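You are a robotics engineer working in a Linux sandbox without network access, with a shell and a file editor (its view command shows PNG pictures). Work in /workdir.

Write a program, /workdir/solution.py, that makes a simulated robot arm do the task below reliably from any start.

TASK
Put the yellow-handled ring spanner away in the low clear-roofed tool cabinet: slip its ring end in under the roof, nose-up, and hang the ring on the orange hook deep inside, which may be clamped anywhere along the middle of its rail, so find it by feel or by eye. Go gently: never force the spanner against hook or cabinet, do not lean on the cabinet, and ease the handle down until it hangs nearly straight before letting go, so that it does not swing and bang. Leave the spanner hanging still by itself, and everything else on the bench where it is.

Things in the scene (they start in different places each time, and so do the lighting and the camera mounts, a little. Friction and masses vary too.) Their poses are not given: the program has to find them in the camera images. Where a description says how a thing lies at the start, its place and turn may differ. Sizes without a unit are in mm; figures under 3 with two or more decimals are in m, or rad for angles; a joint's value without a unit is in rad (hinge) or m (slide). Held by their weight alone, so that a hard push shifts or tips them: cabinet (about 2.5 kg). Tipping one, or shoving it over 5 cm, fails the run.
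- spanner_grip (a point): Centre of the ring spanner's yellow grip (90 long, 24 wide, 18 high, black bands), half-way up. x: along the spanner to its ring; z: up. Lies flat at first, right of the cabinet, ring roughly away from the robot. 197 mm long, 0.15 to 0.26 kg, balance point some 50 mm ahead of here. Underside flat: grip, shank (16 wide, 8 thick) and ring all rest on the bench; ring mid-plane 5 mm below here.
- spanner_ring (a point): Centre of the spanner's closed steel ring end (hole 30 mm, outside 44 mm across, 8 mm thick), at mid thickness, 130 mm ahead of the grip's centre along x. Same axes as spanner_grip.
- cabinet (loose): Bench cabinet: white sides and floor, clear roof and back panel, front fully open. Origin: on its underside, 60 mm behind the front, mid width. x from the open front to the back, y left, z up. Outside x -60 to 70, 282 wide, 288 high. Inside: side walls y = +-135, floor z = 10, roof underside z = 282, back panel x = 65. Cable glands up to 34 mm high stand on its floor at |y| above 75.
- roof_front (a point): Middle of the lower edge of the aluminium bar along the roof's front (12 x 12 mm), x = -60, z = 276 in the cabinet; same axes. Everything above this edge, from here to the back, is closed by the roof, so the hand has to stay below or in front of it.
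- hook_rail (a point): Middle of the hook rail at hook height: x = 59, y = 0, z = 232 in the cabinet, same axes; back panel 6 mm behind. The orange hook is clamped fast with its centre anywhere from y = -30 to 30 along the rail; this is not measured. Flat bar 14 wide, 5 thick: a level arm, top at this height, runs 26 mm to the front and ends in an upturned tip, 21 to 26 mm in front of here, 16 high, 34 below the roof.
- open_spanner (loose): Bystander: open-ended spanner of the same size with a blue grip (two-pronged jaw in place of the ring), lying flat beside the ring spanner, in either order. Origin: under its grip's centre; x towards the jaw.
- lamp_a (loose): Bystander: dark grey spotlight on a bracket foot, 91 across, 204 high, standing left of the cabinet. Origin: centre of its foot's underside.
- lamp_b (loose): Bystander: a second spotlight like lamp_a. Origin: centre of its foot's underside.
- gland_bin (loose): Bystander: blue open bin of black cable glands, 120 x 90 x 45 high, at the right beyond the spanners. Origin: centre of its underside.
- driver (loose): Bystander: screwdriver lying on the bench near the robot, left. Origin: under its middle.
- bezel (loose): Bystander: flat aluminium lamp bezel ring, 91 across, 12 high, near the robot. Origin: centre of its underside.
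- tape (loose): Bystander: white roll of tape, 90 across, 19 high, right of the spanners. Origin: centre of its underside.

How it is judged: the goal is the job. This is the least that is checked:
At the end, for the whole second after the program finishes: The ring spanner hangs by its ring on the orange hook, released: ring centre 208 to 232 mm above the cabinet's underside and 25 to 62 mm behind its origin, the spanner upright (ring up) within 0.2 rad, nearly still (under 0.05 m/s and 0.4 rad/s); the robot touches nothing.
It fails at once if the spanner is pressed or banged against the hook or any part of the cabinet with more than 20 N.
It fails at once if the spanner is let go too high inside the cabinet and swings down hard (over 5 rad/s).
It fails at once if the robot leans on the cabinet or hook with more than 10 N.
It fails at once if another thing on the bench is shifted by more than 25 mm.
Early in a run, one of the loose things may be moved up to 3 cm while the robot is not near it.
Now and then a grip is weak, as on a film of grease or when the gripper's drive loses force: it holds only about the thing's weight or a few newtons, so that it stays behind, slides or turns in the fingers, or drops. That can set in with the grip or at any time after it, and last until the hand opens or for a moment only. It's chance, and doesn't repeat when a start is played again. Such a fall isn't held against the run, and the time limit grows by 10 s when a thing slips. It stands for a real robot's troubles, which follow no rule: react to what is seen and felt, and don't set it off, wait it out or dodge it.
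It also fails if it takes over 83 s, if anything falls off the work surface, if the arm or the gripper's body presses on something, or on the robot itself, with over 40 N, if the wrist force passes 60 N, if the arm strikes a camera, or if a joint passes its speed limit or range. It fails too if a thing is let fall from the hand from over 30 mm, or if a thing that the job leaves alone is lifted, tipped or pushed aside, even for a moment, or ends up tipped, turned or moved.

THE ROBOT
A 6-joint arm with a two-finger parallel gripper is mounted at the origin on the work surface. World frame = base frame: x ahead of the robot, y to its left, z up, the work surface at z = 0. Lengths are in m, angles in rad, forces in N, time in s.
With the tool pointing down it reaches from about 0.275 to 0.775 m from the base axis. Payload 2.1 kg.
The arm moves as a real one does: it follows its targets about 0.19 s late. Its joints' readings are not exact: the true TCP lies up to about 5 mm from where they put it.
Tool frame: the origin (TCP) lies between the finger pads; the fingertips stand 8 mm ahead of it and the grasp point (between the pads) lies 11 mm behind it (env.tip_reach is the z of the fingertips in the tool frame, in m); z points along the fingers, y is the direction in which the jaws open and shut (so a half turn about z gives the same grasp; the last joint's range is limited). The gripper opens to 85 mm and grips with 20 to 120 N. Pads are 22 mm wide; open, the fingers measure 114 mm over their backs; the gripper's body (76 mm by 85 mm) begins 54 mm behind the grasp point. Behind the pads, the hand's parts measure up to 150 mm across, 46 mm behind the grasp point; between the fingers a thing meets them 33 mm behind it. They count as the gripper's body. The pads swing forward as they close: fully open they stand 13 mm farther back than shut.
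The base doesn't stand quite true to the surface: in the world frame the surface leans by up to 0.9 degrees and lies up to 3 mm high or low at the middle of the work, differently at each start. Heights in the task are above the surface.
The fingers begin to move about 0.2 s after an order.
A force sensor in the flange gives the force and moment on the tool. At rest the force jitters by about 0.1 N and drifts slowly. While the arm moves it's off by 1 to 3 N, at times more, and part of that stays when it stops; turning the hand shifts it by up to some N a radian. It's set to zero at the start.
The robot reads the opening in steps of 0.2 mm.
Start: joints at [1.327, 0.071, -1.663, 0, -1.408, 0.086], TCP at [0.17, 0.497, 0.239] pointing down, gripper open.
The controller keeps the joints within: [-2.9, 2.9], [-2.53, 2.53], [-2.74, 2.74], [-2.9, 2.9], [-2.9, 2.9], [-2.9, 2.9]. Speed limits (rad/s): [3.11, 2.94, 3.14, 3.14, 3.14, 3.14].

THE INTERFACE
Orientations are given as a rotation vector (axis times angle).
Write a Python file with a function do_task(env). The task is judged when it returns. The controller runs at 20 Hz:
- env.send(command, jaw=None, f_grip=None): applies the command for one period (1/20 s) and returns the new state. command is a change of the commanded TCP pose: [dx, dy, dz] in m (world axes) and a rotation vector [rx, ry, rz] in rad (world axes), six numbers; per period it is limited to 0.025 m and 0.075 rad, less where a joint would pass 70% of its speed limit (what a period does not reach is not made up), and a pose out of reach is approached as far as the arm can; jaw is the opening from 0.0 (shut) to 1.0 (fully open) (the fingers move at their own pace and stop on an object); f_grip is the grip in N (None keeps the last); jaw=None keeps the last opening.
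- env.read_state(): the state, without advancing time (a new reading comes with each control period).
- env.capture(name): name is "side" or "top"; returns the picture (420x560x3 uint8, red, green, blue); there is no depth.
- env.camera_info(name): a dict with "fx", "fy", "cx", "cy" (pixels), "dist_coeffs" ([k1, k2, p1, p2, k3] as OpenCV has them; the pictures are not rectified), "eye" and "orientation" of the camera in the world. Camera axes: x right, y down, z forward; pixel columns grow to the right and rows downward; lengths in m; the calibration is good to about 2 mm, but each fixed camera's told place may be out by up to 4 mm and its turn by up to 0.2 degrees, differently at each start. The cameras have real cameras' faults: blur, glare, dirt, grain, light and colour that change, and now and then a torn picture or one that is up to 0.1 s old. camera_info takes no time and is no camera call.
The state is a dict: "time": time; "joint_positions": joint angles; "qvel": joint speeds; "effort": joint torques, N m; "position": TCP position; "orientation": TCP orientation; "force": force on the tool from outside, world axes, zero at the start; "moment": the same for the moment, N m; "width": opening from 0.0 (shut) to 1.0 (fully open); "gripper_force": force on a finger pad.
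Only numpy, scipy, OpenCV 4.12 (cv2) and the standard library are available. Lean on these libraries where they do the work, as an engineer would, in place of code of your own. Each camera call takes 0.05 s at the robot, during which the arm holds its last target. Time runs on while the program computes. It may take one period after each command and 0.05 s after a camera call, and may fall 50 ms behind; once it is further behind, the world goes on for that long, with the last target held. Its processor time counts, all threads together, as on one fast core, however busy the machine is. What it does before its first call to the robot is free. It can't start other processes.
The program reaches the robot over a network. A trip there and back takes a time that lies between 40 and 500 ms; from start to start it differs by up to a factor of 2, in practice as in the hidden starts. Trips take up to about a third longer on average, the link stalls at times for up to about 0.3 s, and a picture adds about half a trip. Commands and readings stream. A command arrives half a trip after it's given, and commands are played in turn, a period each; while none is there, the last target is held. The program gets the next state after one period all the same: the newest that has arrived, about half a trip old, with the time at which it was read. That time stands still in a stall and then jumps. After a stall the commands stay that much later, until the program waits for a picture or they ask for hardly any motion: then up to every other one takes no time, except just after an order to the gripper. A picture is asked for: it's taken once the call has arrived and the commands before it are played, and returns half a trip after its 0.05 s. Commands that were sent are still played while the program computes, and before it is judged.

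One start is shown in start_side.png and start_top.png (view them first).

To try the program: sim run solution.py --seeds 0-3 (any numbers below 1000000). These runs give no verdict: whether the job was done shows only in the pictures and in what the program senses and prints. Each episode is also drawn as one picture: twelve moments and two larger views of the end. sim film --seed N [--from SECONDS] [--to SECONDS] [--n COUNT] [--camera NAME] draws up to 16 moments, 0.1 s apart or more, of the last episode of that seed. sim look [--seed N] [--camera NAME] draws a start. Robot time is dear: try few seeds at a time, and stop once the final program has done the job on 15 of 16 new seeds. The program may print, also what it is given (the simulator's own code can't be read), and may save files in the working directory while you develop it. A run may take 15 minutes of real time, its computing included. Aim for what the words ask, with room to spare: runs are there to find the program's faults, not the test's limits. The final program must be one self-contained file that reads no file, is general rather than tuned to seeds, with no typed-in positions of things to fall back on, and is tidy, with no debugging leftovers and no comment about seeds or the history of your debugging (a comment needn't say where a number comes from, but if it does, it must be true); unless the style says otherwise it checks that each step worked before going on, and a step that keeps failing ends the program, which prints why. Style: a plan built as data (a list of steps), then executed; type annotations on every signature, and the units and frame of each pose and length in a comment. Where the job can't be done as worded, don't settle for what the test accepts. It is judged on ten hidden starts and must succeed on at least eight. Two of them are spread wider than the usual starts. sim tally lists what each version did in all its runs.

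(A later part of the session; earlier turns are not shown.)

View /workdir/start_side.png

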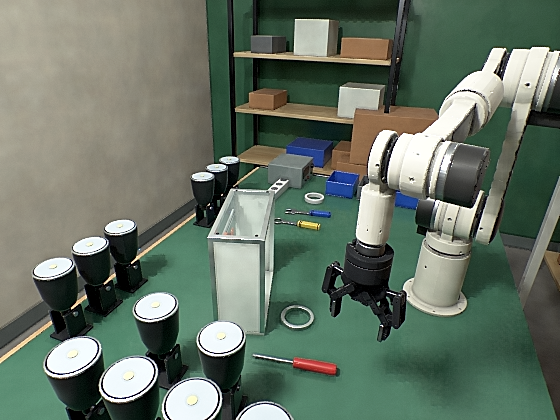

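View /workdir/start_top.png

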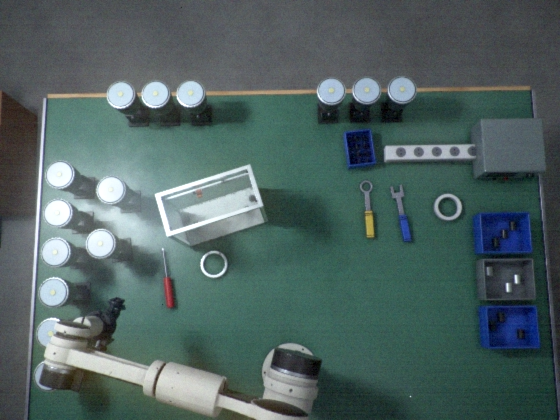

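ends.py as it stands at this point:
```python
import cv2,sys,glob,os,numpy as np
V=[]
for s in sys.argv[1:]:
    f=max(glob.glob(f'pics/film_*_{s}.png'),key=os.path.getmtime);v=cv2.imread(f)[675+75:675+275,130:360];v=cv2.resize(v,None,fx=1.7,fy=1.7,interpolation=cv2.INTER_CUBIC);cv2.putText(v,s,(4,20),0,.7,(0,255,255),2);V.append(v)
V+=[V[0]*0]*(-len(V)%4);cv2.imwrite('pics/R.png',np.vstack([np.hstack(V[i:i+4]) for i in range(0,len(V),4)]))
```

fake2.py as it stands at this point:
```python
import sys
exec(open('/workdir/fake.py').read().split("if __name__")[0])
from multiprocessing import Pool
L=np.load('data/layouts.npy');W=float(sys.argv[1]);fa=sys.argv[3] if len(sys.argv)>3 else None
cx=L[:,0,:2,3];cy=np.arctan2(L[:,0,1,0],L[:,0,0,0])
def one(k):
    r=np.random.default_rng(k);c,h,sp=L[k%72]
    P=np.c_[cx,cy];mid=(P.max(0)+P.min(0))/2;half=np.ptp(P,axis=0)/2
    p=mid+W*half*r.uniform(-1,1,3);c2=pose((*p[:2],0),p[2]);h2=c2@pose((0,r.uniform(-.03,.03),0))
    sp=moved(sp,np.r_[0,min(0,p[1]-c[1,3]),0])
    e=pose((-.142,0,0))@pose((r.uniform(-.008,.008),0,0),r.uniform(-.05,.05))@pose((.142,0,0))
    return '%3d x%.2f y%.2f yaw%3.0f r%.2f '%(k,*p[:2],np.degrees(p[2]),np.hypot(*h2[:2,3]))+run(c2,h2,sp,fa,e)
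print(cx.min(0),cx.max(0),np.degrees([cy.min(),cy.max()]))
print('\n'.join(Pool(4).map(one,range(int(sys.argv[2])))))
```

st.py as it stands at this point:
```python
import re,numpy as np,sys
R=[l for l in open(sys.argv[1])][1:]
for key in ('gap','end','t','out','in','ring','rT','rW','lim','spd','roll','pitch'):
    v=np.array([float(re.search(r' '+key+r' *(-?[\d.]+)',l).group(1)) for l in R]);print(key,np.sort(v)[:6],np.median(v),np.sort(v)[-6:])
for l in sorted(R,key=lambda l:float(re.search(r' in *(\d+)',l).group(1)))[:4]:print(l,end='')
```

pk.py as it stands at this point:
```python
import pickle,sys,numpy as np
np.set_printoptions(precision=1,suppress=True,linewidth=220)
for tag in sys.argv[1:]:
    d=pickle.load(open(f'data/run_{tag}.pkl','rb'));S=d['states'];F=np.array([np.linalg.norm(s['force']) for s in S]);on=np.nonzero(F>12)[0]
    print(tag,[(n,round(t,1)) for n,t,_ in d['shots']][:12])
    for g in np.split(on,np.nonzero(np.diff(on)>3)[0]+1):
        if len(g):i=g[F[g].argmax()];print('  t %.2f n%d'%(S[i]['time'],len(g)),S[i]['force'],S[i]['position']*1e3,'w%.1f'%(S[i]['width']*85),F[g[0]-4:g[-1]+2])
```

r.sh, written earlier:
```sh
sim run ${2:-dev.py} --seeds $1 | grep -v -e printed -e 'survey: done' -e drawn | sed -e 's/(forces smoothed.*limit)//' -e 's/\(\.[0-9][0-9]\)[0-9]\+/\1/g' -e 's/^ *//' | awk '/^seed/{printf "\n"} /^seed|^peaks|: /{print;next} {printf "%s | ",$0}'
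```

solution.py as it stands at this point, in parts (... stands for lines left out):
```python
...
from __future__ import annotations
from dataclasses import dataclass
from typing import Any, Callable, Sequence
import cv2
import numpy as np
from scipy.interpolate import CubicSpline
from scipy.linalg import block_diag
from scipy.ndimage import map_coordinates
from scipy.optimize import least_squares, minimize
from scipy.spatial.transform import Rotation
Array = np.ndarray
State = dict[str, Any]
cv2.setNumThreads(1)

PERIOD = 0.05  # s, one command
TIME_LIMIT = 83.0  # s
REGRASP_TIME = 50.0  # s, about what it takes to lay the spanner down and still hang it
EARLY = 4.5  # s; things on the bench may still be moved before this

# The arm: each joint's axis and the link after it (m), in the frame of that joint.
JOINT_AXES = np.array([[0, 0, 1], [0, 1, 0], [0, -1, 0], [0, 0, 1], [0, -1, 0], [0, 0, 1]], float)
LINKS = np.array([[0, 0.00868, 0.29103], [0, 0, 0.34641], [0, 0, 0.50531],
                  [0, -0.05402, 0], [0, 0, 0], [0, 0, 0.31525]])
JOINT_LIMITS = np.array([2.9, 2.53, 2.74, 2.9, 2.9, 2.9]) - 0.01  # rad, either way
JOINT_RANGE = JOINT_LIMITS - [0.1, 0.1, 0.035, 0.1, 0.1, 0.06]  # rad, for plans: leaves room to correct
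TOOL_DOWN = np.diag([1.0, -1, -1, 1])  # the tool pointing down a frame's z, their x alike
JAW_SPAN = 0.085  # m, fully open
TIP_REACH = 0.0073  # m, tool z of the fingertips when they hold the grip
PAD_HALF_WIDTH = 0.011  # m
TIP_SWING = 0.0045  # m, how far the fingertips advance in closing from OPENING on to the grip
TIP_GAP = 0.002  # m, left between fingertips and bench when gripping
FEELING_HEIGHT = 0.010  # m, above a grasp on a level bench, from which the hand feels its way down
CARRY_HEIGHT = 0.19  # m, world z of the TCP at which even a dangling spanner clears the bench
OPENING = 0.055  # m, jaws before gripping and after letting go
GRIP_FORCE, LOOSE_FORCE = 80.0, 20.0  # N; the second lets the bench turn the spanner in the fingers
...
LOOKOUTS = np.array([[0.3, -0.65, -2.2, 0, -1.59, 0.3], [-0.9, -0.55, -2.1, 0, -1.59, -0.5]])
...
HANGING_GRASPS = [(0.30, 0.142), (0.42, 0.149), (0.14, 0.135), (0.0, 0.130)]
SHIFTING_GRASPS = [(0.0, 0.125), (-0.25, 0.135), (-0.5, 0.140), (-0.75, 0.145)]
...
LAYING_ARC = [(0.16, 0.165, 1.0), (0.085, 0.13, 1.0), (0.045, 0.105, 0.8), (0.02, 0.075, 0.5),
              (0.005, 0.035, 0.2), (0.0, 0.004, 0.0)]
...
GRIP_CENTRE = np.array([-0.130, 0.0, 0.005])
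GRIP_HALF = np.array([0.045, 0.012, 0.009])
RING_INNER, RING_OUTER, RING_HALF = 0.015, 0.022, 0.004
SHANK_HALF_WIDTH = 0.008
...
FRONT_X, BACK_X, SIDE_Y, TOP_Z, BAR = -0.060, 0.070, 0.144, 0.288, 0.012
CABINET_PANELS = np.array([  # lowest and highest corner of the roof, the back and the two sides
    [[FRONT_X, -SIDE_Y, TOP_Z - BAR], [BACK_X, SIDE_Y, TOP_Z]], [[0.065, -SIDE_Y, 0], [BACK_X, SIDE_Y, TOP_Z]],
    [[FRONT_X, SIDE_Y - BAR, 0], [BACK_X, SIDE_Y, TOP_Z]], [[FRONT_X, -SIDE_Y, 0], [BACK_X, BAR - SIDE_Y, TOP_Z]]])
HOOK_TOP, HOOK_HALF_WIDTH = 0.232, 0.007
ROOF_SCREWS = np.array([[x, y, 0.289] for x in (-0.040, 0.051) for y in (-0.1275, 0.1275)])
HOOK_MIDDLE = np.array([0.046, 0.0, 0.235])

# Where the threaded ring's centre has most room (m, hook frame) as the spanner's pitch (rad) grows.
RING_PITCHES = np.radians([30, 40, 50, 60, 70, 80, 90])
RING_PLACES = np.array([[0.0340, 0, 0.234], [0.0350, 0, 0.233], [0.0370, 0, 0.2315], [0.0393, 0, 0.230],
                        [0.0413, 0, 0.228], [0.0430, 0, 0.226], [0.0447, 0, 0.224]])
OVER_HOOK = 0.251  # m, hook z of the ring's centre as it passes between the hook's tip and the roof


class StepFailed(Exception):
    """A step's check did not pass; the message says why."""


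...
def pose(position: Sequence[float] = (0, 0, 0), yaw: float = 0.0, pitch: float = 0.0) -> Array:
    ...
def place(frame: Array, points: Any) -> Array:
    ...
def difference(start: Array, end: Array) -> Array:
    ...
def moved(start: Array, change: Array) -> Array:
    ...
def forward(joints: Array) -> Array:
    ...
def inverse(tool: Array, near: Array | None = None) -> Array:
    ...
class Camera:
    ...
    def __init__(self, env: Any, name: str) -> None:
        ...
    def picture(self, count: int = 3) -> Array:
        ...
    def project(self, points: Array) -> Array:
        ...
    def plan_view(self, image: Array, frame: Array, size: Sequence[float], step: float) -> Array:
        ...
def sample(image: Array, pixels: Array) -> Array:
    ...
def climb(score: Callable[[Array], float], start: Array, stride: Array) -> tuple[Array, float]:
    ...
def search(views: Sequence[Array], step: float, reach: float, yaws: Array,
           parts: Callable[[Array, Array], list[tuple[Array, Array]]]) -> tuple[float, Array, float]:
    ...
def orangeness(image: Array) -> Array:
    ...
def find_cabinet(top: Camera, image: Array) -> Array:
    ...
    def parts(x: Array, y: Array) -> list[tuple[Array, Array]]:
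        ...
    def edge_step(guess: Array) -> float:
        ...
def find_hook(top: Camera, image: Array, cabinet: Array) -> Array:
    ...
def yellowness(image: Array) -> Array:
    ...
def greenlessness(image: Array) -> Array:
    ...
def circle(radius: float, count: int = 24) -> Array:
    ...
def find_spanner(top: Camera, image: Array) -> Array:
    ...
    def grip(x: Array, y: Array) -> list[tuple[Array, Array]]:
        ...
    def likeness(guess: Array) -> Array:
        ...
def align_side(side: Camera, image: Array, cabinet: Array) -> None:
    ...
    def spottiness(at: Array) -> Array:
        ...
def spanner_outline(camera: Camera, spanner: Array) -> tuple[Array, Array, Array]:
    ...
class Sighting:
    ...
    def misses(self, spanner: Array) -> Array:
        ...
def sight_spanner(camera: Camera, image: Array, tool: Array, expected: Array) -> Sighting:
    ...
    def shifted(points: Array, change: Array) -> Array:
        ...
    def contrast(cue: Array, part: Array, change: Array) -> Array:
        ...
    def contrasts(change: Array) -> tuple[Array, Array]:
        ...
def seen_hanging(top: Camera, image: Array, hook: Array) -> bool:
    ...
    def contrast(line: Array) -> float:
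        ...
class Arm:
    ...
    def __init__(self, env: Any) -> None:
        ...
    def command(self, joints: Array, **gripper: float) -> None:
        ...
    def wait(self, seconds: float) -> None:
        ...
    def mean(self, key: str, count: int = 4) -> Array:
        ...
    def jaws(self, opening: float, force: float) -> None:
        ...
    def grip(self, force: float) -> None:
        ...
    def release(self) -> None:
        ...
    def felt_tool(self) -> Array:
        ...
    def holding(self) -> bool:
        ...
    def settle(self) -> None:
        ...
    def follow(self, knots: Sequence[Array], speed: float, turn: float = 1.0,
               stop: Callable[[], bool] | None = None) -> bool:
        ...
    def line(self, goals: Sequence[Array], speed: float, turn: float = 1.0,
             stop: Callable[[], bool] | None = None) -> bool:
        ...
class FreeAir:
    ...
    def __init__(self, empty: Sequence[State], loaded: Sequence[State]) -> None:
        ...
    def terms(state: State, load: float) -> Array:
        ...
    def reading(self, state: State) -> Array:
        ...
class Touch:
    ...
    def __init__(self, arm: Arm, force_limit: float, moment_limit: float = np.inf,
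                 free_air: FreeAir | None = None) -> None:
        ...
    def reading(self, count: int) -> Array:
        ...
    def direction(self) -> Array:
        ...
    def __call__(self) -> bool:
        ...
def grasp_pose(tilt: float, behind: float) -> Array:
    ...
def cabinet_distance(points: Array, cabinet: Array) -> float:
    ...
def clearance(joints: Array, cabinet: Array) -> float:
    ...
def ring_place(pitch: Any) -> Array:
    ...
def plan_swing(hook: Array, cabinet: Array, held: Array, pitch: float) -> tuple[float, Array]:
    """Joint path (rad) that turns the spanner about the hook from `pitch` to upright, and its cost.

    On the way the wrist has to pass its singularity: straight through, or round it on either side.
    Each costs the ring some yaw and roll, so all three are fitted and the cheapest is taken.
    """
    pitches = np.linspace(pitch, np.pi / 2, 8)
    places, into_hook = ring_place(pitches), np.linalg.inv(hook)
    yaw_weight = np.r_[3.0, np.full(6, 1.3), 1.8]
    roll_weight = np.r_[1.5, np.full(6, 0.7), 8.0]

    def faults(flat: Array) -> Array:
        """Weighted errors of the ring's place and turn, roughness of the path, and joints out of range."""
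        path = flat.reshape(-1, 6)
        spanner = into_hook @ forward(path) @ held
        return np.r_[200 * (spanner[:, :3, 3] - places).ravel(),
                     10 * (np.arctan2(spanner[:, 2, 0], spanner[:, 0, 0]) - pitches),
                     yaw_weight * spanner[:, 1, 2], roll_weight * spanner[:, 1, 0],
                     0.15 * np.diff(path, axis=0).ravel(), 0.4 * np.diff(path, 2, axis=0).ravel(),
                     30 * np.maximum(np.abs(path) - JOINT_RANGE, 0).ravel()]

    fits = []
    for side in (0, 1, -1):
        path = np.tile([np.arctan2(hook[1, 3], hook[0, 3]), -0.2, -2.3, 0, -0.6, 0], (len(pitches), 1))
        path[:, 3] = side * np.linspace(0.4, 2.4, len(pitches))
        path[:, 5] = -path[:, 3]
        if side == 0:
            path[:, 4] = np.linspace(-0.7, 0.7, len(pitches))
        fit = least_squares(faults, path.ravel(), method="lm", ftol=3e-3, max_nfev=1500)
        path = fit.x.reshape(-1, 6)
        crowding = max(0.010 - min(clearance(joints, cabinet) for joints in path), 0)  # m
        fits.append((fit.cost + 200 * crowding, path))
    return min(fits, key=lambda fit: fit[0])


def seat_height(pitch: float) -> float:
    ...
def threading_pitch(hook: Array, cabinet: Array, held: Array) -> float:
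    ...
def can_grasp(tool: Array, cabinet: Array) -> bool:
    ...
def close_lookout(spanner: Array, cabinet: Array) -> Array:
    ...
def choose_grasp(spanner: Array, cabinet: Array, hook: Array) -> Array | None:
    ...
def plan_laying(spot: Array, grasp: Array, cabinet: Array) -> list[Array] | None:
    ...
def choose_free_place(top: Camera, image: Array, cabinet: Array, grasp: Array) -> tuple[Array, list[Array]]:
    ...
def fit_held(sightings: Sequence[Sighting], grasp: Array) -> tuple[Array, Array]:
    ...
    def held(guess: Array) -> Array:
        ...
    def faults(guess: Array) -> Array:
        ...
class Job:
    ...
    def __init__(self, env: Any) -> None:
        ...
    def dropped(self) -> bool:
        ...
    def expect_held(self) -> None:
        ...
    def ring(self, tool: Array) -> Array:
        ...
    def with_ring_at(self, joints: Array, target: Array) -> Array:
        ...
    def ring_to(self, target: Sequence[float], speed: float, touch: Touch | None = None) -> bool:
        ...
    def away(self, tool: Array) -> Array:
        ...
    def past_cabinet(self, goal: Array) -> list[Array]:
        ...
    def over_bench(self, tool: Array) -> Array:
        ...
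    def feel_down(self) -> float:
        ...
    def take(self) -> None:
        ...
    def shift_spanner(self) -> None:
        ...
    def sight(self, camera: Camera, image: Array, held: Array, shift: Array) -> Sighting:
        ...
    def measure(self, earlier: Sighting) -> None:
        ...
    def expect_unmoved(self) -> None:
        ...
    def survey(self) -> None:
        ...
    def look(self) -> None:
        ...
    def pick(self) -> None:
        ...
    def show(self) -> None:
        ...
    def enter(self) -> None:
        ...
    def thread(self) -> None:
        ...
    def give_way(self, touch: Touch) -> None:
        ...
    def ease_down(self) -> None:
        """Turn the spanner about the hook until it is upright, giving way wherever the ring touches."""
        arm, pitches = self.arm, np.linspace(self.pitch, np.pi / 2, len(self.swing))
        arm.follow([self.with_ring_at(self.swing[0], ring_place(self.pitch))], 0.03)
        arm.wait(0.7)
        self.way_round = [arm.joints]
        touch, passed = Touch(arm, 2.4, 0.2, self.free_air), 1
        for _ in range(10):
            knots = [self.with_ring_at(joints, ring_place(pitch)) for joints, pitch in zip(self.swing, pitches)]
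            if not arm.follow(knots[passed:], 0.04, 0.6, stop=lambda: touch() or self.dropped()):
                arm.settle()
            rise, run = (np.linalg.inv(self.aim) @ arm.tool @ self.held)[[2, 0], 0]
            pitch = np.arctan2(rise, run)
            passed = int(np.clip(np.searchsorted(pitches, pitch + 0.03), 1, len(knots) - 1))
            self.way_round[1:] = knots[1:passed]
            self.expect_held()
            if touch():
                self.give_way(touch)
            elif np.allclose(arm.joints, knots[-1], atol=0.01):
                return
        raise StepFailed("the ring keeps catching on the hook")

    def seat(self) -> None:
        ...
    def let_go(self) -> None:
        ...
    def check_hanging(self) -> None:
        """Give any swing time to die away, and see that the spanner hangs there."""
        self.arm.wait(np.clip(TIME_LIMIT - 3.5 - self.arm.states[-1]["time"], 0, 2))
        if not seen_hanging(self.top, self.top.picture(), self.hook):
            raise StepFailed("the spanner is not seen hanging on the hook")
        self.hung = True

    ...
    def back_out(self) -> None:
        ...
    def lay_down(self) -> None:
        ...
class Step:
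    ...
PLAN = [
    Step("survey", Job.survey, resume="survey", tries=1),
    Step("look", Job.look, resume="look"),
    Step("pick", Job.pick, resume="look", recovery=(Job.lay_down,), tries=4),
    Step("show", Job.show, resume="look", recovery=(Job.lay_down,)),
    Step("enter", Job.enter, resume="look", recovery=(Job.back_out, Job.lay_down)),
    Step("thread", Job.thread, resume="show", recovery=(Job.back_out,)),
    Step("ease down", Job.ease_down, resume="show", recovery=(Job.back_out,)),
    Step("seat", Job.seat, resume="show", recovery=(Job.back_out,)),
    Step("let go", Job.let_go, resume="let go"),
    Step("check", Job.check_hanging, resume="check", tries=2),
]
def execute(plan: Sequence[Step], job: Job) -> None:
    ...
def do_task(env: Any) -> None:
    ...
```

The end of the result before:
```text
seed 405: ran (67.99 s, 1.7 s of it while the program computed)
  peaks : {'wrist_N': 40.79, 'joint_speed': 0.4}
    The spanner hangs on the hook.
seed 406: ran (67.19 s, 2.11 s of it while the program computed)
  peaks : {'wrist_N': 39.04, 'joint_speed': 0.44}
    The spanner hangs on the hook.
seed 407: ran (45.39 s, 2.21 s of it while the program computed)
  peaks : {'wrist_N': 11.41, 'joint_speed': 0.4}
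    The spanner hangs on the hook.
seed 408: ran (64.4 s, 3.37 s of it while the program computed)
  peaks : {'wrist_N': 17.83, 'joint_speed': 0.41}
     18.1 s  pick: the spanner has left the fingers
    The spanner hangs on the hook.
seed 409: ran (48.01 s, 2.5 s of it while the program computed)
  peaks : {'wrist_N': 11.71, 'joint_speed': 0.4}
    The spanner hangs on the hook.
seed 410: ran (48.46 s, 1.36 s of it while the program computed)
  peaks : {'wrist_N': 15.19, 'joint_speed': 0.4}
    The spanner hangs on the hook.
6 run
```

```bash
cd /workdir && cp $(ls -t pics/film_*_405.png | head -1) pics/F.png; cp $(ls -t pics/film_*_406.png | head -1) pics/S.png; sim run solution.py --seeds 411-415 | grep -v -e ': done$' -e printed -e drawn | sed 's/(forces.*limit)//'; python3 ends.py $(seq 405 415)
```

View /workdir/pics/F.png

View /workdir/pics/S.png

View /workdir/pics/R.png

```text
seed 411: ran (46.29 s, 1.64 s of it while the program computed)
  peaks : {'wrist_N': 19.25, 'joint_speed': 0.44}
    The spanner hangs on the hook.
seed 412: ran (77.94 s, 2.52 s of it while the program computed)
  peaks : {'wrist_N': 24.45, 'joint_speed': 0.43}
     25.0 s  show: the spanner sits askew in the fingers
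    The spanner hangs on the hook.
seed 413: ran (43.84 s, 1.19 s of it while the program computed)
  peaks : {'wrist_N': 22.69, 'joint_speed': 0.4}
    The spanner hangs on the hook.
seed 414: ran (48.44 s, 1.69 s of it while the program computed)
  peaks : {'wrist_N': 20.77, 'joint_speed': 0.44}
    The spanner hangs on the hook.
seed 415: ran (49.34 s, 1.02 s of it while the program computed)
  peaks : {'wrist_N': 17.28, 'joint_speed': 0.44}
    The spanner hangs on the hook.
5 run
```

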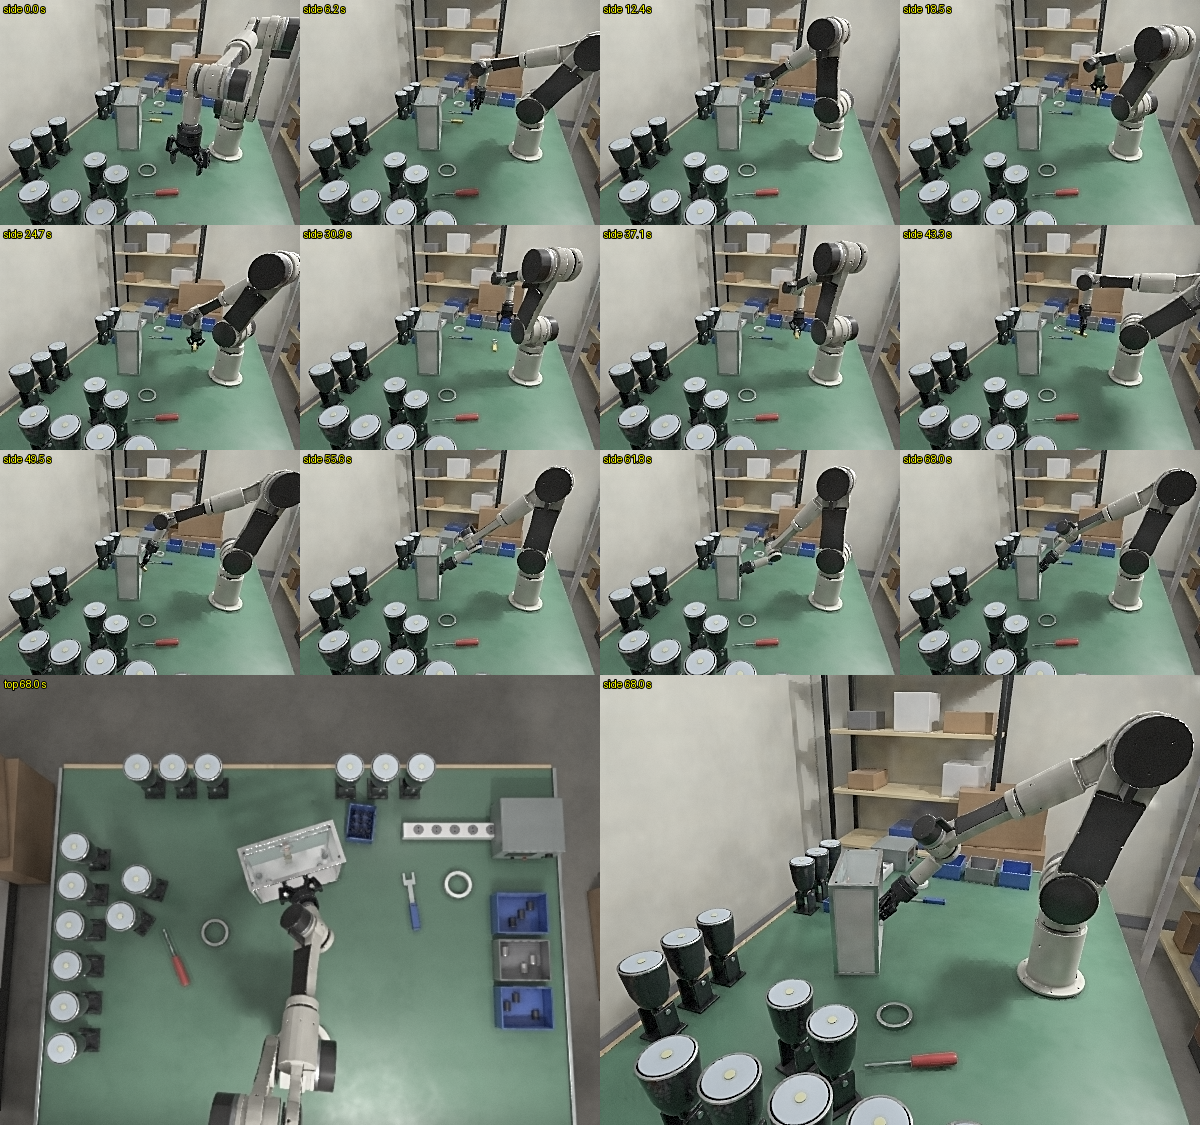

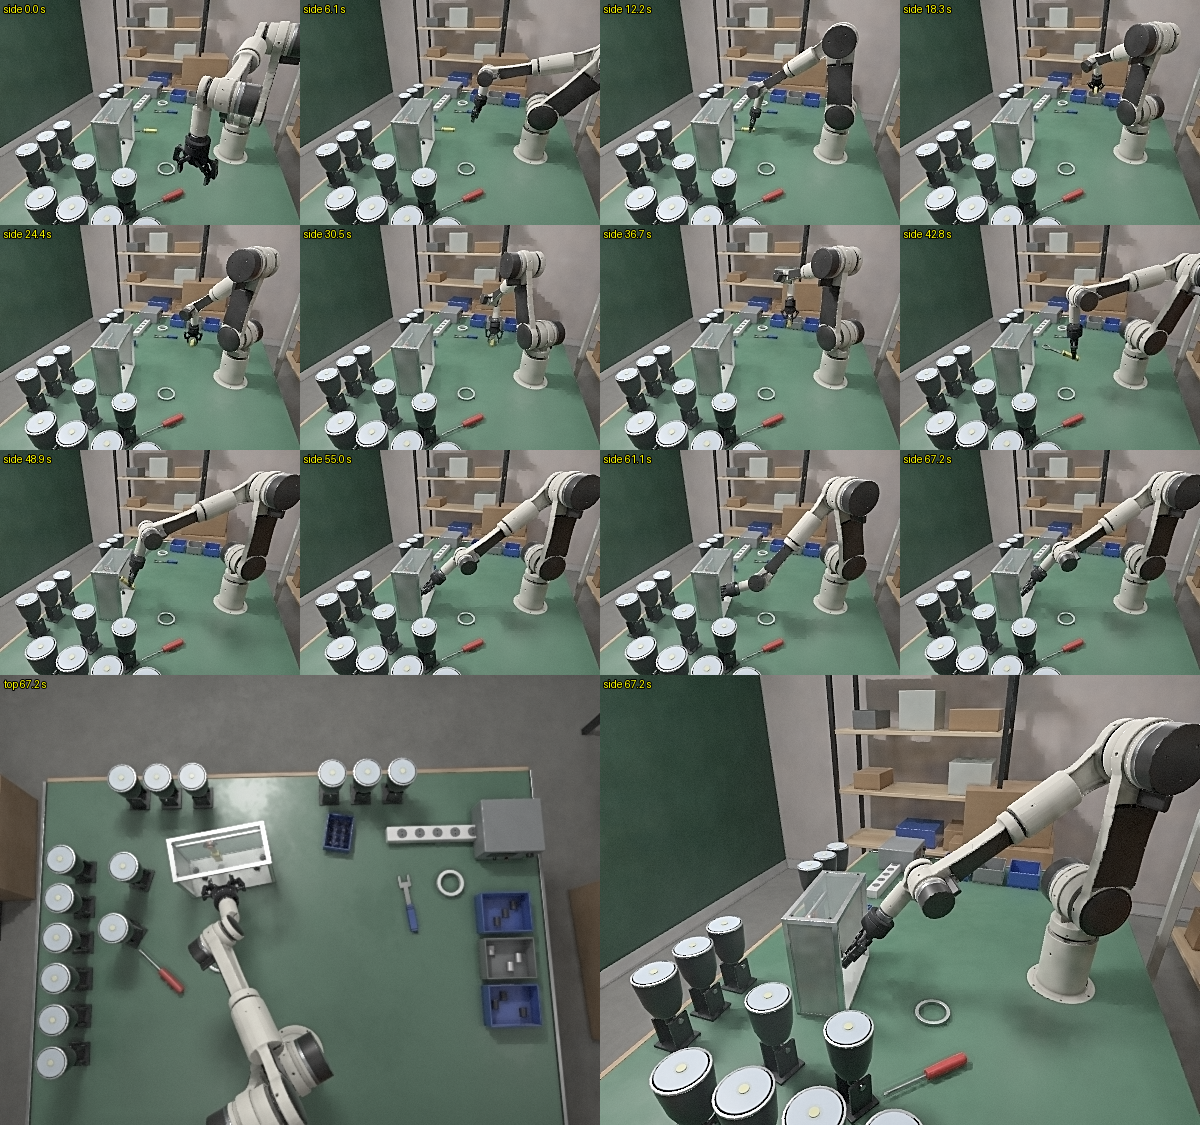

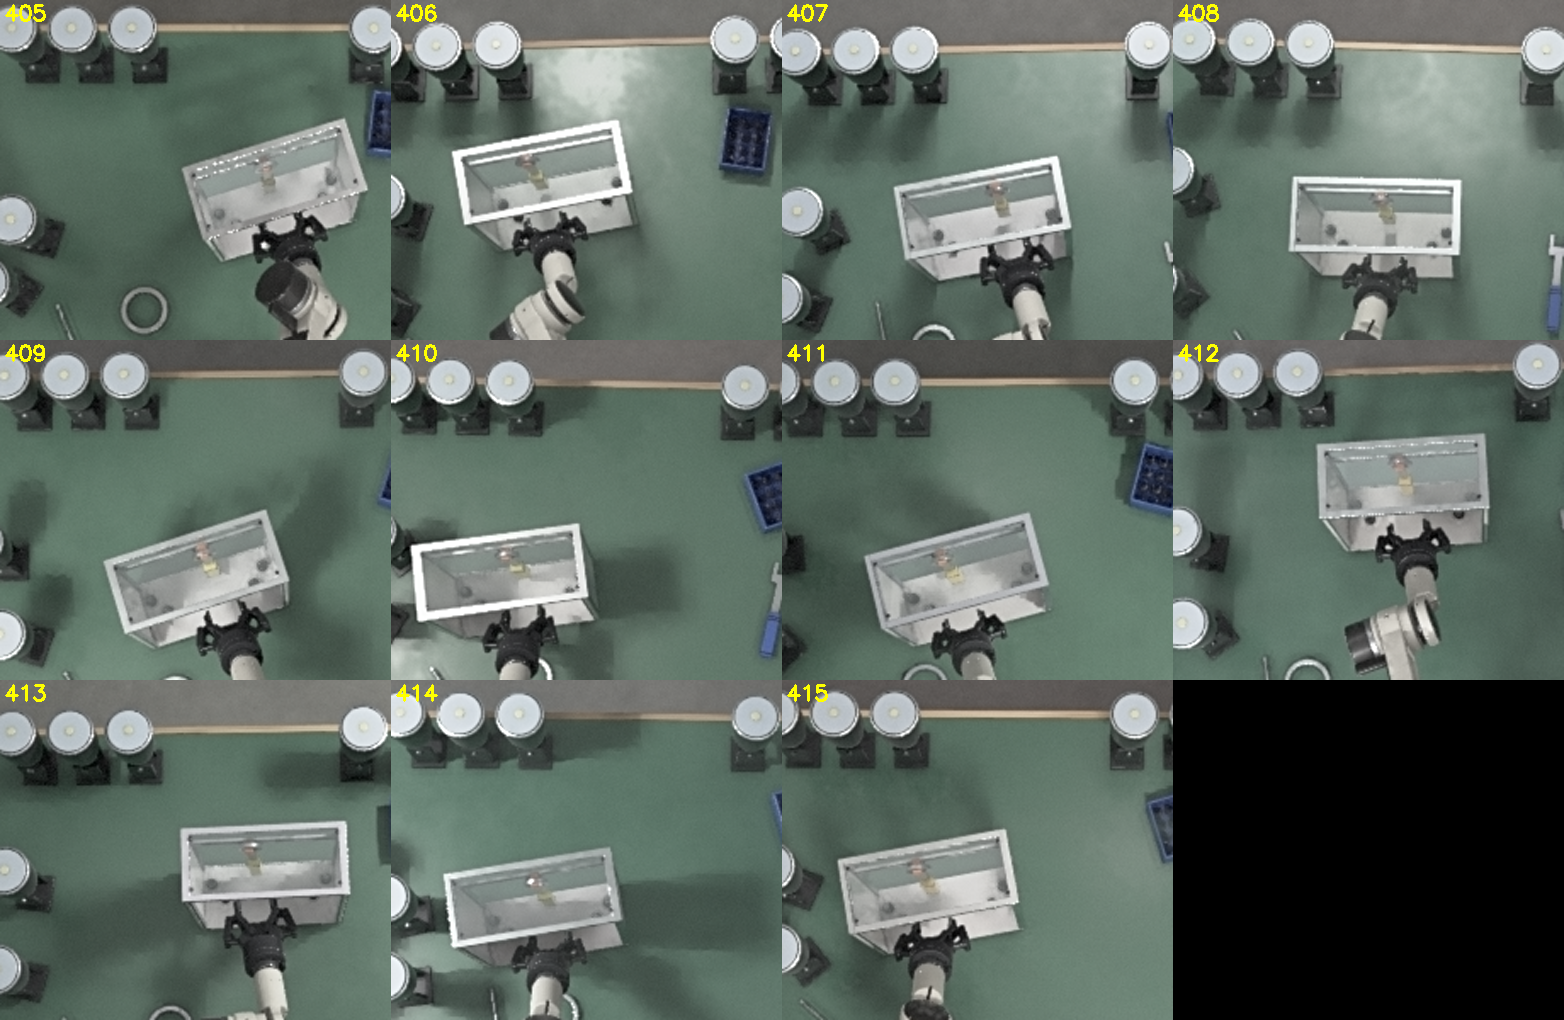

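```bash
cd /workdir && cat > sw.py <<'E'
import subprocess,cv2,numpy as np
for s,T in ((400,46.9),(401,45.1),(402,45.9),(404,45.7),(409,48.0),(412,77.9)):
    P=[]
    for a in (T-.8,T-.4):
        f=subprocess.run(f'sim film --seed {s} --from {a:.2f} --to {a+.33:.2f} --n 4 --camera top'.split(),capture_output=True,text=True).stdout.split()[-1]
        im=cv2.imread(f).astype(np.float32);h,w=im.shape[0]//2,im.shape[1]//2
        for t in (im[:h,:w],im[:h,w:],im[h:,:w],im[h:,w:]):
            t=t[130:260,150:340];y=cv2.GaussianBlur(np.minimum(t[...,1],t[...,2])-t[...,0],(0,0),1)
            if not P: c=np.unravel_index(y.argmax(),y.shape)
            q=y[c[0]-8:c[0]+9,c[1]-8:c[1]+9];m=cv2.moments(np.maximum(q-.5*q.max(),0));P.append((m['m10']/m['m00'],m['m01']/m['m00']))
    print(s,c,'range px',np.ptp(P,axis=0).round(2))
E
python3 sw.py; sim tally | tail -14; python3 -c "
import ast;t=ast.parse(open('/workdir/solution.py').read())
print([n.name for n in ast.walk(t) if isinstance(n,ast.FunctionDef) and (n.returns is None or any(a.annotation is None and a.arg!='self' for a in n.args.args))])"; grep -ciE 'dbg|seed|pickle' solution.py; wc -l solution.py
```

```text
400 (np.int64(69), np.int64(96)) range px [0.83 1.95]
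401 (np.int64(48), np.int64(77)) range px [0.22 0.31]
402 (np.int64(52), np.int64(45)) range px [0.16 0.85]
404 (np.int64(45), np.int64(133)) range px [0.24 1.5 ]
409 (np.int64(78), np.int64(103)) range px [0.19 0.23]
412 (np.int64(28), np.int64(116)) range px [0.18 0.81]
versions 1-9: 40 runs
version 10, injA.py: 1 runs, on seeds 20; peak wrist force 20 N, highest fall 0 mm, largest shift of a thing to be left alone 0 mm
version 11, injB.py: 1 runs, on seeds 16; peak wrist force 30 N, highest fall 0 mm, largest shift of a thing to be left alone 0 mm
version 12, injC.py: 1 runs, on seeds 49; peak wrist force 25 N, highest fall 60 mm, largest shift of a thing to be left alone 0 mm
version 13, injD.py: 1 runs, on seeds 65; peak wrist force 16 N, highest fall 0 mm, largest shift of a thing to be left alone 0 mm
version 14, dev.py: 3 runs, on seeds 3,6,16; peak wrist force 37 N, highest fall 0 mm, largest shift of a thing to be left alone 0 mm
version 15, solution.py: 4 runs, on seeds 100-103; peak wrist force 30 N, highest fall 85 mm, largest shift of a thing to be left alone 0 mm
version 16, dev.py: 1 runs, on seeds 102; peak wrist force 19 N, highest fall 0 mm, largest shift of a thing to be left alone 0 mm
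version 17, solution.py: 11 runs, on seeds 102,104-113; peak wrist force 31 N, highest fall 39 mm, largest shift of a thing to be left alone 0 mm
version 18, solution.py: 6 runs, on seeds 200-205; peak wrist force 17 N, highest fall 0 mm, largest shift of a thing to be left alone 0 mm
version 19, dev.py: 1 runs, on seeds 204; peak wrist force 15 N, highest fall 0 mm, largest shift of a thing to be left alone 0 mm
version 20, solution.py: 12 runs, on seeds 204,300-310; peak wrist force 60 N, highest fall 16 mm, largest shift of a thing to be left alone 0 mm
version 21, solution.py as it stands: 17 runs, on seeds 308,400-415; peak wrist force 41 N, highest fall 2 mm, largest shift of a thing to be left alone 0 mm
[]
0
1205 solution.py
```

```bash
cd /workdir && cat > sw2.py <<'E'
import subprocess,cv2,numpy as np,sys
np.set_printoptions(precision=1,suppress=True,linewidth=220)
for s,T in [tuple(map(float,a.split(':'))) for a in sys.argv[2:]]:
    P=[];V=[];s=int(s);N=int(sys.argv[1])
    for a in T-.4*np.arange(1,N+1):
        f=subprocess.run(f'sim film --seed {s} --from {a:.2f} --to {a+.31:.2f} --n 4 --camera top'.split(),capture_output=True,text=True).stdout.split()[-1]
        im=cv2.imread(f).astype(np.float32);h,w=im.shape[0]//2,im.shape[1]//2
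        for t in (im[:h,:w],im[:h,w:],im[h:,:w],im[h:,w:])[::-1]:
            t=t[130:260,150:340];y=cv2.GaussianBlur(np.minimum(t[...,1],t[...,2])-t[...,0],(0,0),1)
            if not P: c=np.unravel_index(y.argmax(),y.shape)
            q=y[c[0]-8:c[0]+9,c[1]-8:c[1]+9];m=cv2.moments(np.maximum(q-.5*q.max(),0));P.append((m['m10']/m['m00'],m['m01']/m['m00']))
            V.append(cv2.resize(t[c[0]-16:c[0]+14,c[1]-12:c[1]+12].astype(np.uint8),None,fx=5,fy=5,interpolation=cv2.INTER_CUBIC))
    P=np.array(P[::-1]);P-=P[-8:].mean(0);print(s,'x',P[:,0],'\n    y',P[:,1]);V=V[::-1][-24:]
    cv2.imwrite(f'pics/sw_{s}.png',np.vstack([np.hstack(V[i:i+12]) for i in range(0,len(V)-11,12)]))
E
python3 sw2.py 14 400:46.9 404:45.7 402:45.9
```

View /workdir/pics/sw_400.png

```text
400 x [ 1.2  0.2 -0.5 -0.2 -0.   1.3  1.  -0.4 -0.1 -0.4  0.3 -0.2  1.1  0.6 -0.  -0.1  0.2 -0.1  0.6  1.2 -0.3 -0.1  0.1  0.1 -0.5  0.6  0.6 -0.3  0.  -0.2  0.1 -0.3  0.6  0.2 -0.1  0.2  0.2 -0.1 -0.4  0.6 -0.3 -0.1  0.2
  0.1 -0.3  0.2  0.4 -0.4  0.1  0.2  0.  -0.3  0.4 -0.5  0.   0.1] 
    y [-0.3  0.4  0.5  0.4 -0.4 -0.4 -0.5 -1.   0.8  0.1  0.2 -0.5 -0.4 -0.2 -0.1  0.3  1.1  0.3 -0.2 -0.4 -0.6  0.5  1.   1.2 -0.9  0.   0.1 -0.7  0.6  0.8  0.4 -0.9  0.1 -0.6 -0.1  1.2  0.8 -0.1 -0.7 -0.1 -0.6 -0.1  0.8
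  0.8 -0.8 -0.4 -0.2 -0.9  0.5  1.   0.3 -0.9 -0.5 -0.8 -0.4  0.7]
404 x [-0.2  0.2  0.2 -0.1  0.  -0.2 -0.2  0.   0.2  0.2 -0.  -0.3 -0.3 -0.  -0.   0.2  0.1 -0.2 -0.3 -0.1  0.1  0.2  0.  -0.  -0.2 -0.3  0.   0.   0.   0.1 -0.1 -0.3 -0.   0.   0.   0.1 -0.  -0.3 -0.   0.1  0.  -0.1 -0.
 -0.1 -0.1  0.  -0.  -0.1  0.1 -0.1 -0.1 -0.   0.1 -0.1  0.   0. ] 
    y [-1.   1.2  2.4  1.6 -1.  -1.8 -1.4  0.4  2.3  2.1  0.  -1.6 -1.8 -0.4  1.9  2.5  0.8 -1.1 -1.8 -0.9  0.7  2.   1.4 -0.4 -1.5 -1.3  0.2  1.8  1.8  0.3 -1.  -1.4 -0.4  0.7  1.8  0.7 -0.5 -1.3 -0.9  0.5  1.5  0.6 -0.5
 -1.1 -0.9 -0.2  0.5  0.7  0.4 -0.6 -0.9 -0.4  0.6  0.6  0.6 -0.3]
402 x [-0.1 -0.2  0.   0.  -0.2  0.1 -0.1 -0.1  0.1  0.1 -0.   0.2 -0.1  0.   0.   0.2  0.  -0.  -0.1  0.1 -0.   0.2 -0.  -0.   0.   0.1 -0.   0.1  0.1 -0.1  0.1  0.2 -0.1  0.1  0.1  0.  -0.   0.1  0.  -0.   0.  -0.   0.
  0.   0.  -0.1  0.  -0.  -0.1  0.  -0.   0.1  0.  -0.  -0.1  0. ] 
    y [-0.7 -0.1  0.9  1.  -0.  -0.5 -0.7 -0.1  0.8  1.1  0.5 -0.5 -0.7 -0.4  0.7  1.2  0.6 -0.4 -0.8 -0.4  0.3  0.8  0.6 -0.2 -0.6 -0.5  0.1  0.7  0.6  0.1 -0.4 -0.4 -0.1  0.6  0.6  0.2 -0.4 -0.4 -0.2  0.4  0.6  0.3 -0.2
 -0.4 -0.2  0.1  0.6  0.5 -0.2 -0.4 -0.2  0.2  0.5  0.4  0.  -0.3]
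```

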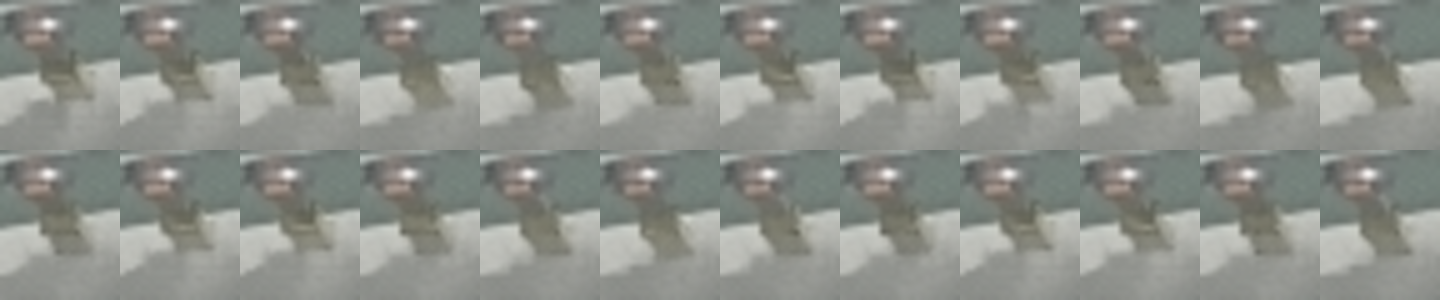

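```bash
cd /workdir && sed -e 's/for a in T-.4\*np.arange(1,N+1)/for a in T-3.6-.4*np.arange(1,N+1)/' -e "s/P-=P\[-8:\].mean(0);print(s,'x',P\[:,0\],'\\\\n    y',P\[:,1\])/P-=P[-13:].mean(0);print(s,' '.join('%.1f'%v for v in P[:,1]))/" sw2.py > sw3.py; time python3 sw3.py 11 401:45.1 402:45.9 404:45.7 406:67.2 407:45.4 409:48.0 410:48.4 411:46.3 412:77.9 413:43.8 414:48.4 415:49.3 308:44.7
```

```text
401 0.0 -0.1 -0.2 -0.2 -0.2 -0.2 -0.1 -0.1 -0.1 -0.1 -0.1 -0.1 0.0 0.1 0.1 0.1 0.1 0.3 0.1 -0.1 -0.6 -0.7 -0.1 0.3 0.3 0.2 -0.6 -0.5 -0.1 0.3 0.3 0.2 -0.3 -0.5 -0.2 0.3 0.4 0.3 -0.2 -0.4 -0.2 0.1 0.2 0.3
402 0.9 1.0 1.0 1.0 1.0 1.1 1.1 1.0 1.0 0.9 0.9 1.0 1.0 0.9 1.1 0.8 -0.6 -1.1 -0.6 0.2 1.1 0.7 -0.4 -1.0 -0.8 -0.2 0.8 0.8 -0.1 -0.7 -0.9 -0.3 0.7 0.9 0.3 -0.6 -0.8 -0.5 0.6 1.0 0.5 -0.5 -0.9 -0.5
404 0.5 0.6 0.7 0.8 0.9 1.1 0.9 1.1 1.4 1.3 1.3 1.1 1.2 1.2 1.2 1.2 1.3 1.3 1.2 1.3 1.3 -0.1 -1.9 -2.5 -1.1 1.1 2.2 1.5 -1.1 -2.0 -1.6 0.2 2.1 1.9 -0.2 -1.8 -2.0 -0.6 1.7 2.3 0.6 -1.3 -2.0 -1.1
406 -0.5 -0.4 -0.3 -0.4 -0.3 -0.2 -0.2 -0.3 -0.3 -0.3 -0.4 -0.4 -0.4 -0.4 -0.4 -0.1 0.2 -0.8 -1.0 -0.7 -0.2 0.4 0.1 -0.2 -0.4 -0.2 -0.2 0.4 0.4 -0.1 -0.4 -0.5 0.3 0.1 0.3 -0.1 -0.2 -0.4 0.0 0.0 0.3 0.0 0.3 -0.2
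407 -0.2 -0.2 -0.2 -0.2 -0.1 -0.2 -0.1 -0.0 0.1 0.0 0.1 0.1 -0.2 0.1 -0.0 0.0 0.0 0.0 0.0 0.0 0.2 0.4 -0.6 -1.0 -0.7 -0.5 0.4 0.2 -0.2 -0.7 -0.7 -0.6 0.7 0.4 0.4 -0.5 -0.7 -0.4 0.5 0.7 1.1 -0.6 -0.6 -0.5
409 0.6 0.6 0.6 0.5 0.4 0.3 0.4 0.3 0.5 0.5 0.6 0.6 0.6 0.6 0.6 0.6 0.5 -0.7 -1.0 -0.4 0.7 0.4 0.5 -0.5 -1.1 -0.6 0.6 0.6 0.6 -0.2 -0.7 -0.6 0.1 0.7 0.6 0.1 -0.6 -0.6 0.2 0.6 0.5 0.1 -0.5 -0.5
410 0.3 0.4 0.3 0.4 0.3 0.4 0.5 0.5 0.5 0.5 0.5 0.7 -0.3 -1.3 -1.6 -0.6 0.2 0.8 0.4 -0.8 -1.6 -0.7 0.2 0.6 0.3 -0.6 -1.0 -0.6 -0.1 0.6 0.4 0.1 -0.6 -0.6 0.0 0.5 0.3 0.1 -0.3 -0.5 -0.3 0.6 0.3 0.4
411 1.0 1.0 1.0 1.1 1.0 1.0 1.1 1.1 1.1 1.1 1.0 1.0 1.1 1.1 1.1 1.1 1.4 0.6 -0.7 -1.2 -0.8 0.3 0.8 1.0 -0.1 -1.1 -1.1 -0.0 0.8 0.9 0.4 -0.7 -1.1 -0.4 0.7 1.0 0.8 -0.4 -1.1 -0.9 0.3 0.8 0.9 0.0
412 0.5 0.5 0.6 0.7 0.9 1.0 0.8 0.9 1.0 1.0 0.9 1.0 1.0 1.0 1.0 1.0 1.0 1.0 1.1 -0.1 -1.5 -1.9 -0.6 0.7 1.2 0.3 -1.3 -1.3 -0.9 0.8 1.4 0.7 -0.6 -1.2 -0.8 0.5 1.2 0.7 -0.2 -1.4 -0.7 0.3 0.9 0.7
413 -0.5 -0.4 -0.3 -0.2 -0.4 -0.2 -0.1 0.1 0.1 0.2 0.4 0.2 0.1 0.2 0.3 0.2 0.3 0.2 0.3 0.6 -0.5 -1.0 -0.5 -0.4 -0.6 -0.0 0.5 -0.5 -0.0 0.3 0.1 0.2 0.2 -0.0 -0.0 0.1 -0.0 -0.2 -0.1 -0.0 -0.0 -0.0 0.0 -0.0
414 0.7 0.7 0.7 0.8 0.8 0.8 0.8 0.9 1.0 -0.3 -1.6 -1.0 -0.0 0.9 0.9 0.1 -0.9 -0.7 -0.2 0.3 1.1 0.0 -0.5 -0.9 -0.5 0.1 0.9 0.2 -0.1 -0.4 -0.0 -0.2 0.3 0.3 -0.1 -0.2 0.2 -0.2 0.1 0.3 0.2 -0.2 0.0 -0.3
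415 1.2 1.2 1.2 1.2 1.2 1.4 1.0 -0.4 -2.2 -1.8 -0.1 1.2 1.3 0.2 -1.3 -1.9 -0.8 0.8 1.3 1.0 -0.7 -1.4 -0.9 0.3 0.9 0.8 -0.0 -0.9 -1.2 -0.2 1.1 0.8 0.5 -0.6 -1.1 -0.7 0.3 1.2 0.8 -0.2 -0.8 -0.8 -0.2 0.8
308 1.2 1.3 1.3 1.1 1.3 1.2 1.3 1.2 1.2 1.2 1.1 1.3 1.4 1.2 1.2 1.2 1.2 1.4 1.5 -0.7 -1.6 -1.5 -0.1 1.6 1.6 0.1 -1.6 -1.3 -0.6 0.9 1.6 1.1 -0.7 -1.2 -0.9 -0.3 1.6 1.3 -0.3 -1.1 -1.2 -0.2 0.4 1.6

real	5m16.444s
user	0m10.450s
sys	0m2.079s
```

```bash
cd /workdir && python3 - <<'E'
s=open('solution.py').read()
def rep(a,b):
    global s
    assert s.count(a)==1,a;s=s.replace(a,b)
rep("OVER_HOOK = 0.251","HANGING_PITCH = np.pi / 2 + 0.025  # rad, at rest; just past upright, as the grip is off the ring's plane\nOVER_HOOK = 0.251")
rep("np.linspace(pitch, np.pi / 2, 8)","np.linspace(pitch, HANGING_PITCH, 8)")
rep("np.linspace(self.pitch, np.pi / 2, len(self.swing))","np.linspace(self.pitch, HANGING_PITCH, len(self.swing))")
rep("EARLY = 4.5","SETTLING_TIME = 12.0  # s, given to the hung spanner, whose last slight swing dies away slowly\nEARLY = 4.5")
rep('["time"], 0, 2))','["time"], 0, SETTLING_TIME))')
rep("TIME_LIMIT - 3.5 -","TIME_LIMIT - 4 -")
open('solution.py','w').write(s)
E
awk 'length>120' solution.py; OMP_NUM_THREADS=1 python3 fake2.py 1.3 200 > f2.txt; grep -c ' ok ' f2.txt; grep -v ' ok .*\[\]' f2.txt | cut -c1-330; python3 st.py f2.txt | head -12;  sim run solution.py --seeds 500-504 | grep -v -e ': done$' -e printed -e drawn | sed 's/(forces.*limit)//'
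```

```text
200
[ 0.45633019 -0.00100126] [0.65810683 0.29085463] [ 0.21794165 21.37683837]
127 x0.44 y0.03 yaw  5 r0.44 gap 12 end 16 ok t80 clear out 37 in 15 ring 24 rT201 rW178 lim0.03 spd1.9 tilt0.41 yaw17/ 7 roll 0 pitch91 [' 22.4 s  show: the arm cannot bring the spanner upright at the hook']
gap [-16.   4.   6.   9.   9.  10.] 15.0 [15. 15. 15. 15. 15. 15.]
end [13. 15. 15. 15. 15. 16.] 28.0 [40. 40. 41. 41. 44. 44.]
t [50. 50. 50. 50. 50. 50.] 52.0 [63. 68. 69. 69. 69. 80.]
out [22. 23. 27. 29. 30. 32.] 141.5 [179. 179. 184. 184. 184. 184.]
in [ 0.  6. 12. 12. 12. 12.] 14.0 [21. 21. 22. 22. 24. 24.]
ring [23. 23. 24. 24. 25. 25.] 83.0 [94. 94. 94. 94. 94. 94.]
rT [193. 201. 201. 203. 204. 206.] 276.0 [297. 297. 297. 298. 298. 298.]
rW [178. 200. 200. 201. 206. 206.] 271.5 [292. 293. 293. 294. 295. 295.]
lim [0.02 0.02 0.03 0.03 0.03 0.03] 0.15 [0.5  0.5  0.51 0.51 0.51 0.51]
spd [1.9 1.9 1.9 1.9 1.9 1.9] 1.9 [1.9 1.9 1.9 1.9 1.9 1.9]
roll [0. 0. 0. 0. 0. 0.] 0.0 [1. 1. 1. 1. 1. 1.]
pitch [91. 91. 91. 91. 91. 91.] 91.0 [91. 91. 91. 92. 92. 92.]
seed 500: ran (76.69 s, 1.4 s of it while the program computed)
  peaks : {'wrist_N': 45.64, 'joint_speed': 0.4}
    The spanner hangs on the hook.
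seed 501: ran (55.88 s, 1.46 s of it while the program computed)
  peaks : {'wrist_N': 11.79, 'joint_speed': 0.4}
    The spanner hangs on the hook.
seed 502: ran (58.32 s, 1.27 s of it while the program computed)
  peaks : {'wrist_N': 14.4, 'joint_speed': 0.4}
    The spanner hangs on the hook.
seed 503: ran (73.37 s, 1.77 s of it while the program computed)
  peaks : {'wrist_N': 49.66, 'joint_speed': 0.39}
    The spanner hangs on the hook.
seed 504: ran (54.78 s, 0.79 s of it while the program computed)
  peaks : {'wrist_N': 17.89, 'joint_speed': 0.44}
    The spanner hangs on the hook.
5 run
```

```bash
cd /workdir && cat > src/h_stop.py <<'E'

def HOOKS(plan):
    return plan[:3]
E
cat solution.py src/z_dev.py src/h_stop.py > dev.py; sh r.sh 503 | tee o.txt; python3 pk.py $(grep -o 'tag [0-9]*' o.txt | cut -c5-); grep -E 'gap-16|in  [06] ' f2.txt
```

```text

seed 503: ran (36.88 s, 1.39 s of it while the program computed)
peaks : {'wrist_N': 30.19, 'joint_speed': 0.39}
4.5 s  look: done
35.5 s  pick: done
tag 21441 | 1 run | 21441 [('top', 0.0), ('top', 4.5), ('top', 4.5), ('top', 4.5), ('top', 4.5), ('top', 26.2), ('top', 26.2), ('top', 26.2), ('top', 26.2)]
  t 12.47 n5 [-4.7  1.5 18.6] [ 493.6 -111.5    7.6] w55.0 [ 1.7  4.2  6.7  9.2 12.7 15.4 18.8 19.2 19.1  8.8]
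  t 13.27 n1 [-13.6  -0.3  30.9] [ 493.  -111.6   14.9] w22.5 [ 1.3  1.1  1.4  6.3 33.8  2.7]
  t 23.77 n6 [-10.    8.2  28.2] [ 293.  -160.1   12.3] w21.7 [ 1.8  1.7  1.7  7.7 19.1 22.5 27.4 31.  30.  19.4  2.1]
  t 33.06 n4 [-0.7  1.1 15.3] [ 283.  -157.2    5.3] w55.0 [ 4.1  6.1  7.9  9.6 12.6 15.  15.4 15.   8.5]
  t 33.85 n1 [ 3.9  0.5 13.1] [ 282.9 -157.    12.4] w23.3 [ 0.5  0.3  0.8  0.7 13.7  1.3]
149 x0.45 y0.05 yaw  3 r0.45 gap-16 end 15 ok t63 clear out 63 in  0 ring 30 rT210 rW206 lim0.03 spd1.9 tilt0.41 yaw16/ 3 roll 0 pitch91 []
164 x0.45 y0.09 yaw  7 r0.45 gap  6 end 15 ok t55 clear out 64 in  6 ring 26 rT209 rW208 lim0.04 spd1.9 tilt0.41 yaw15/ 7 roll 0 pitch91 []
```

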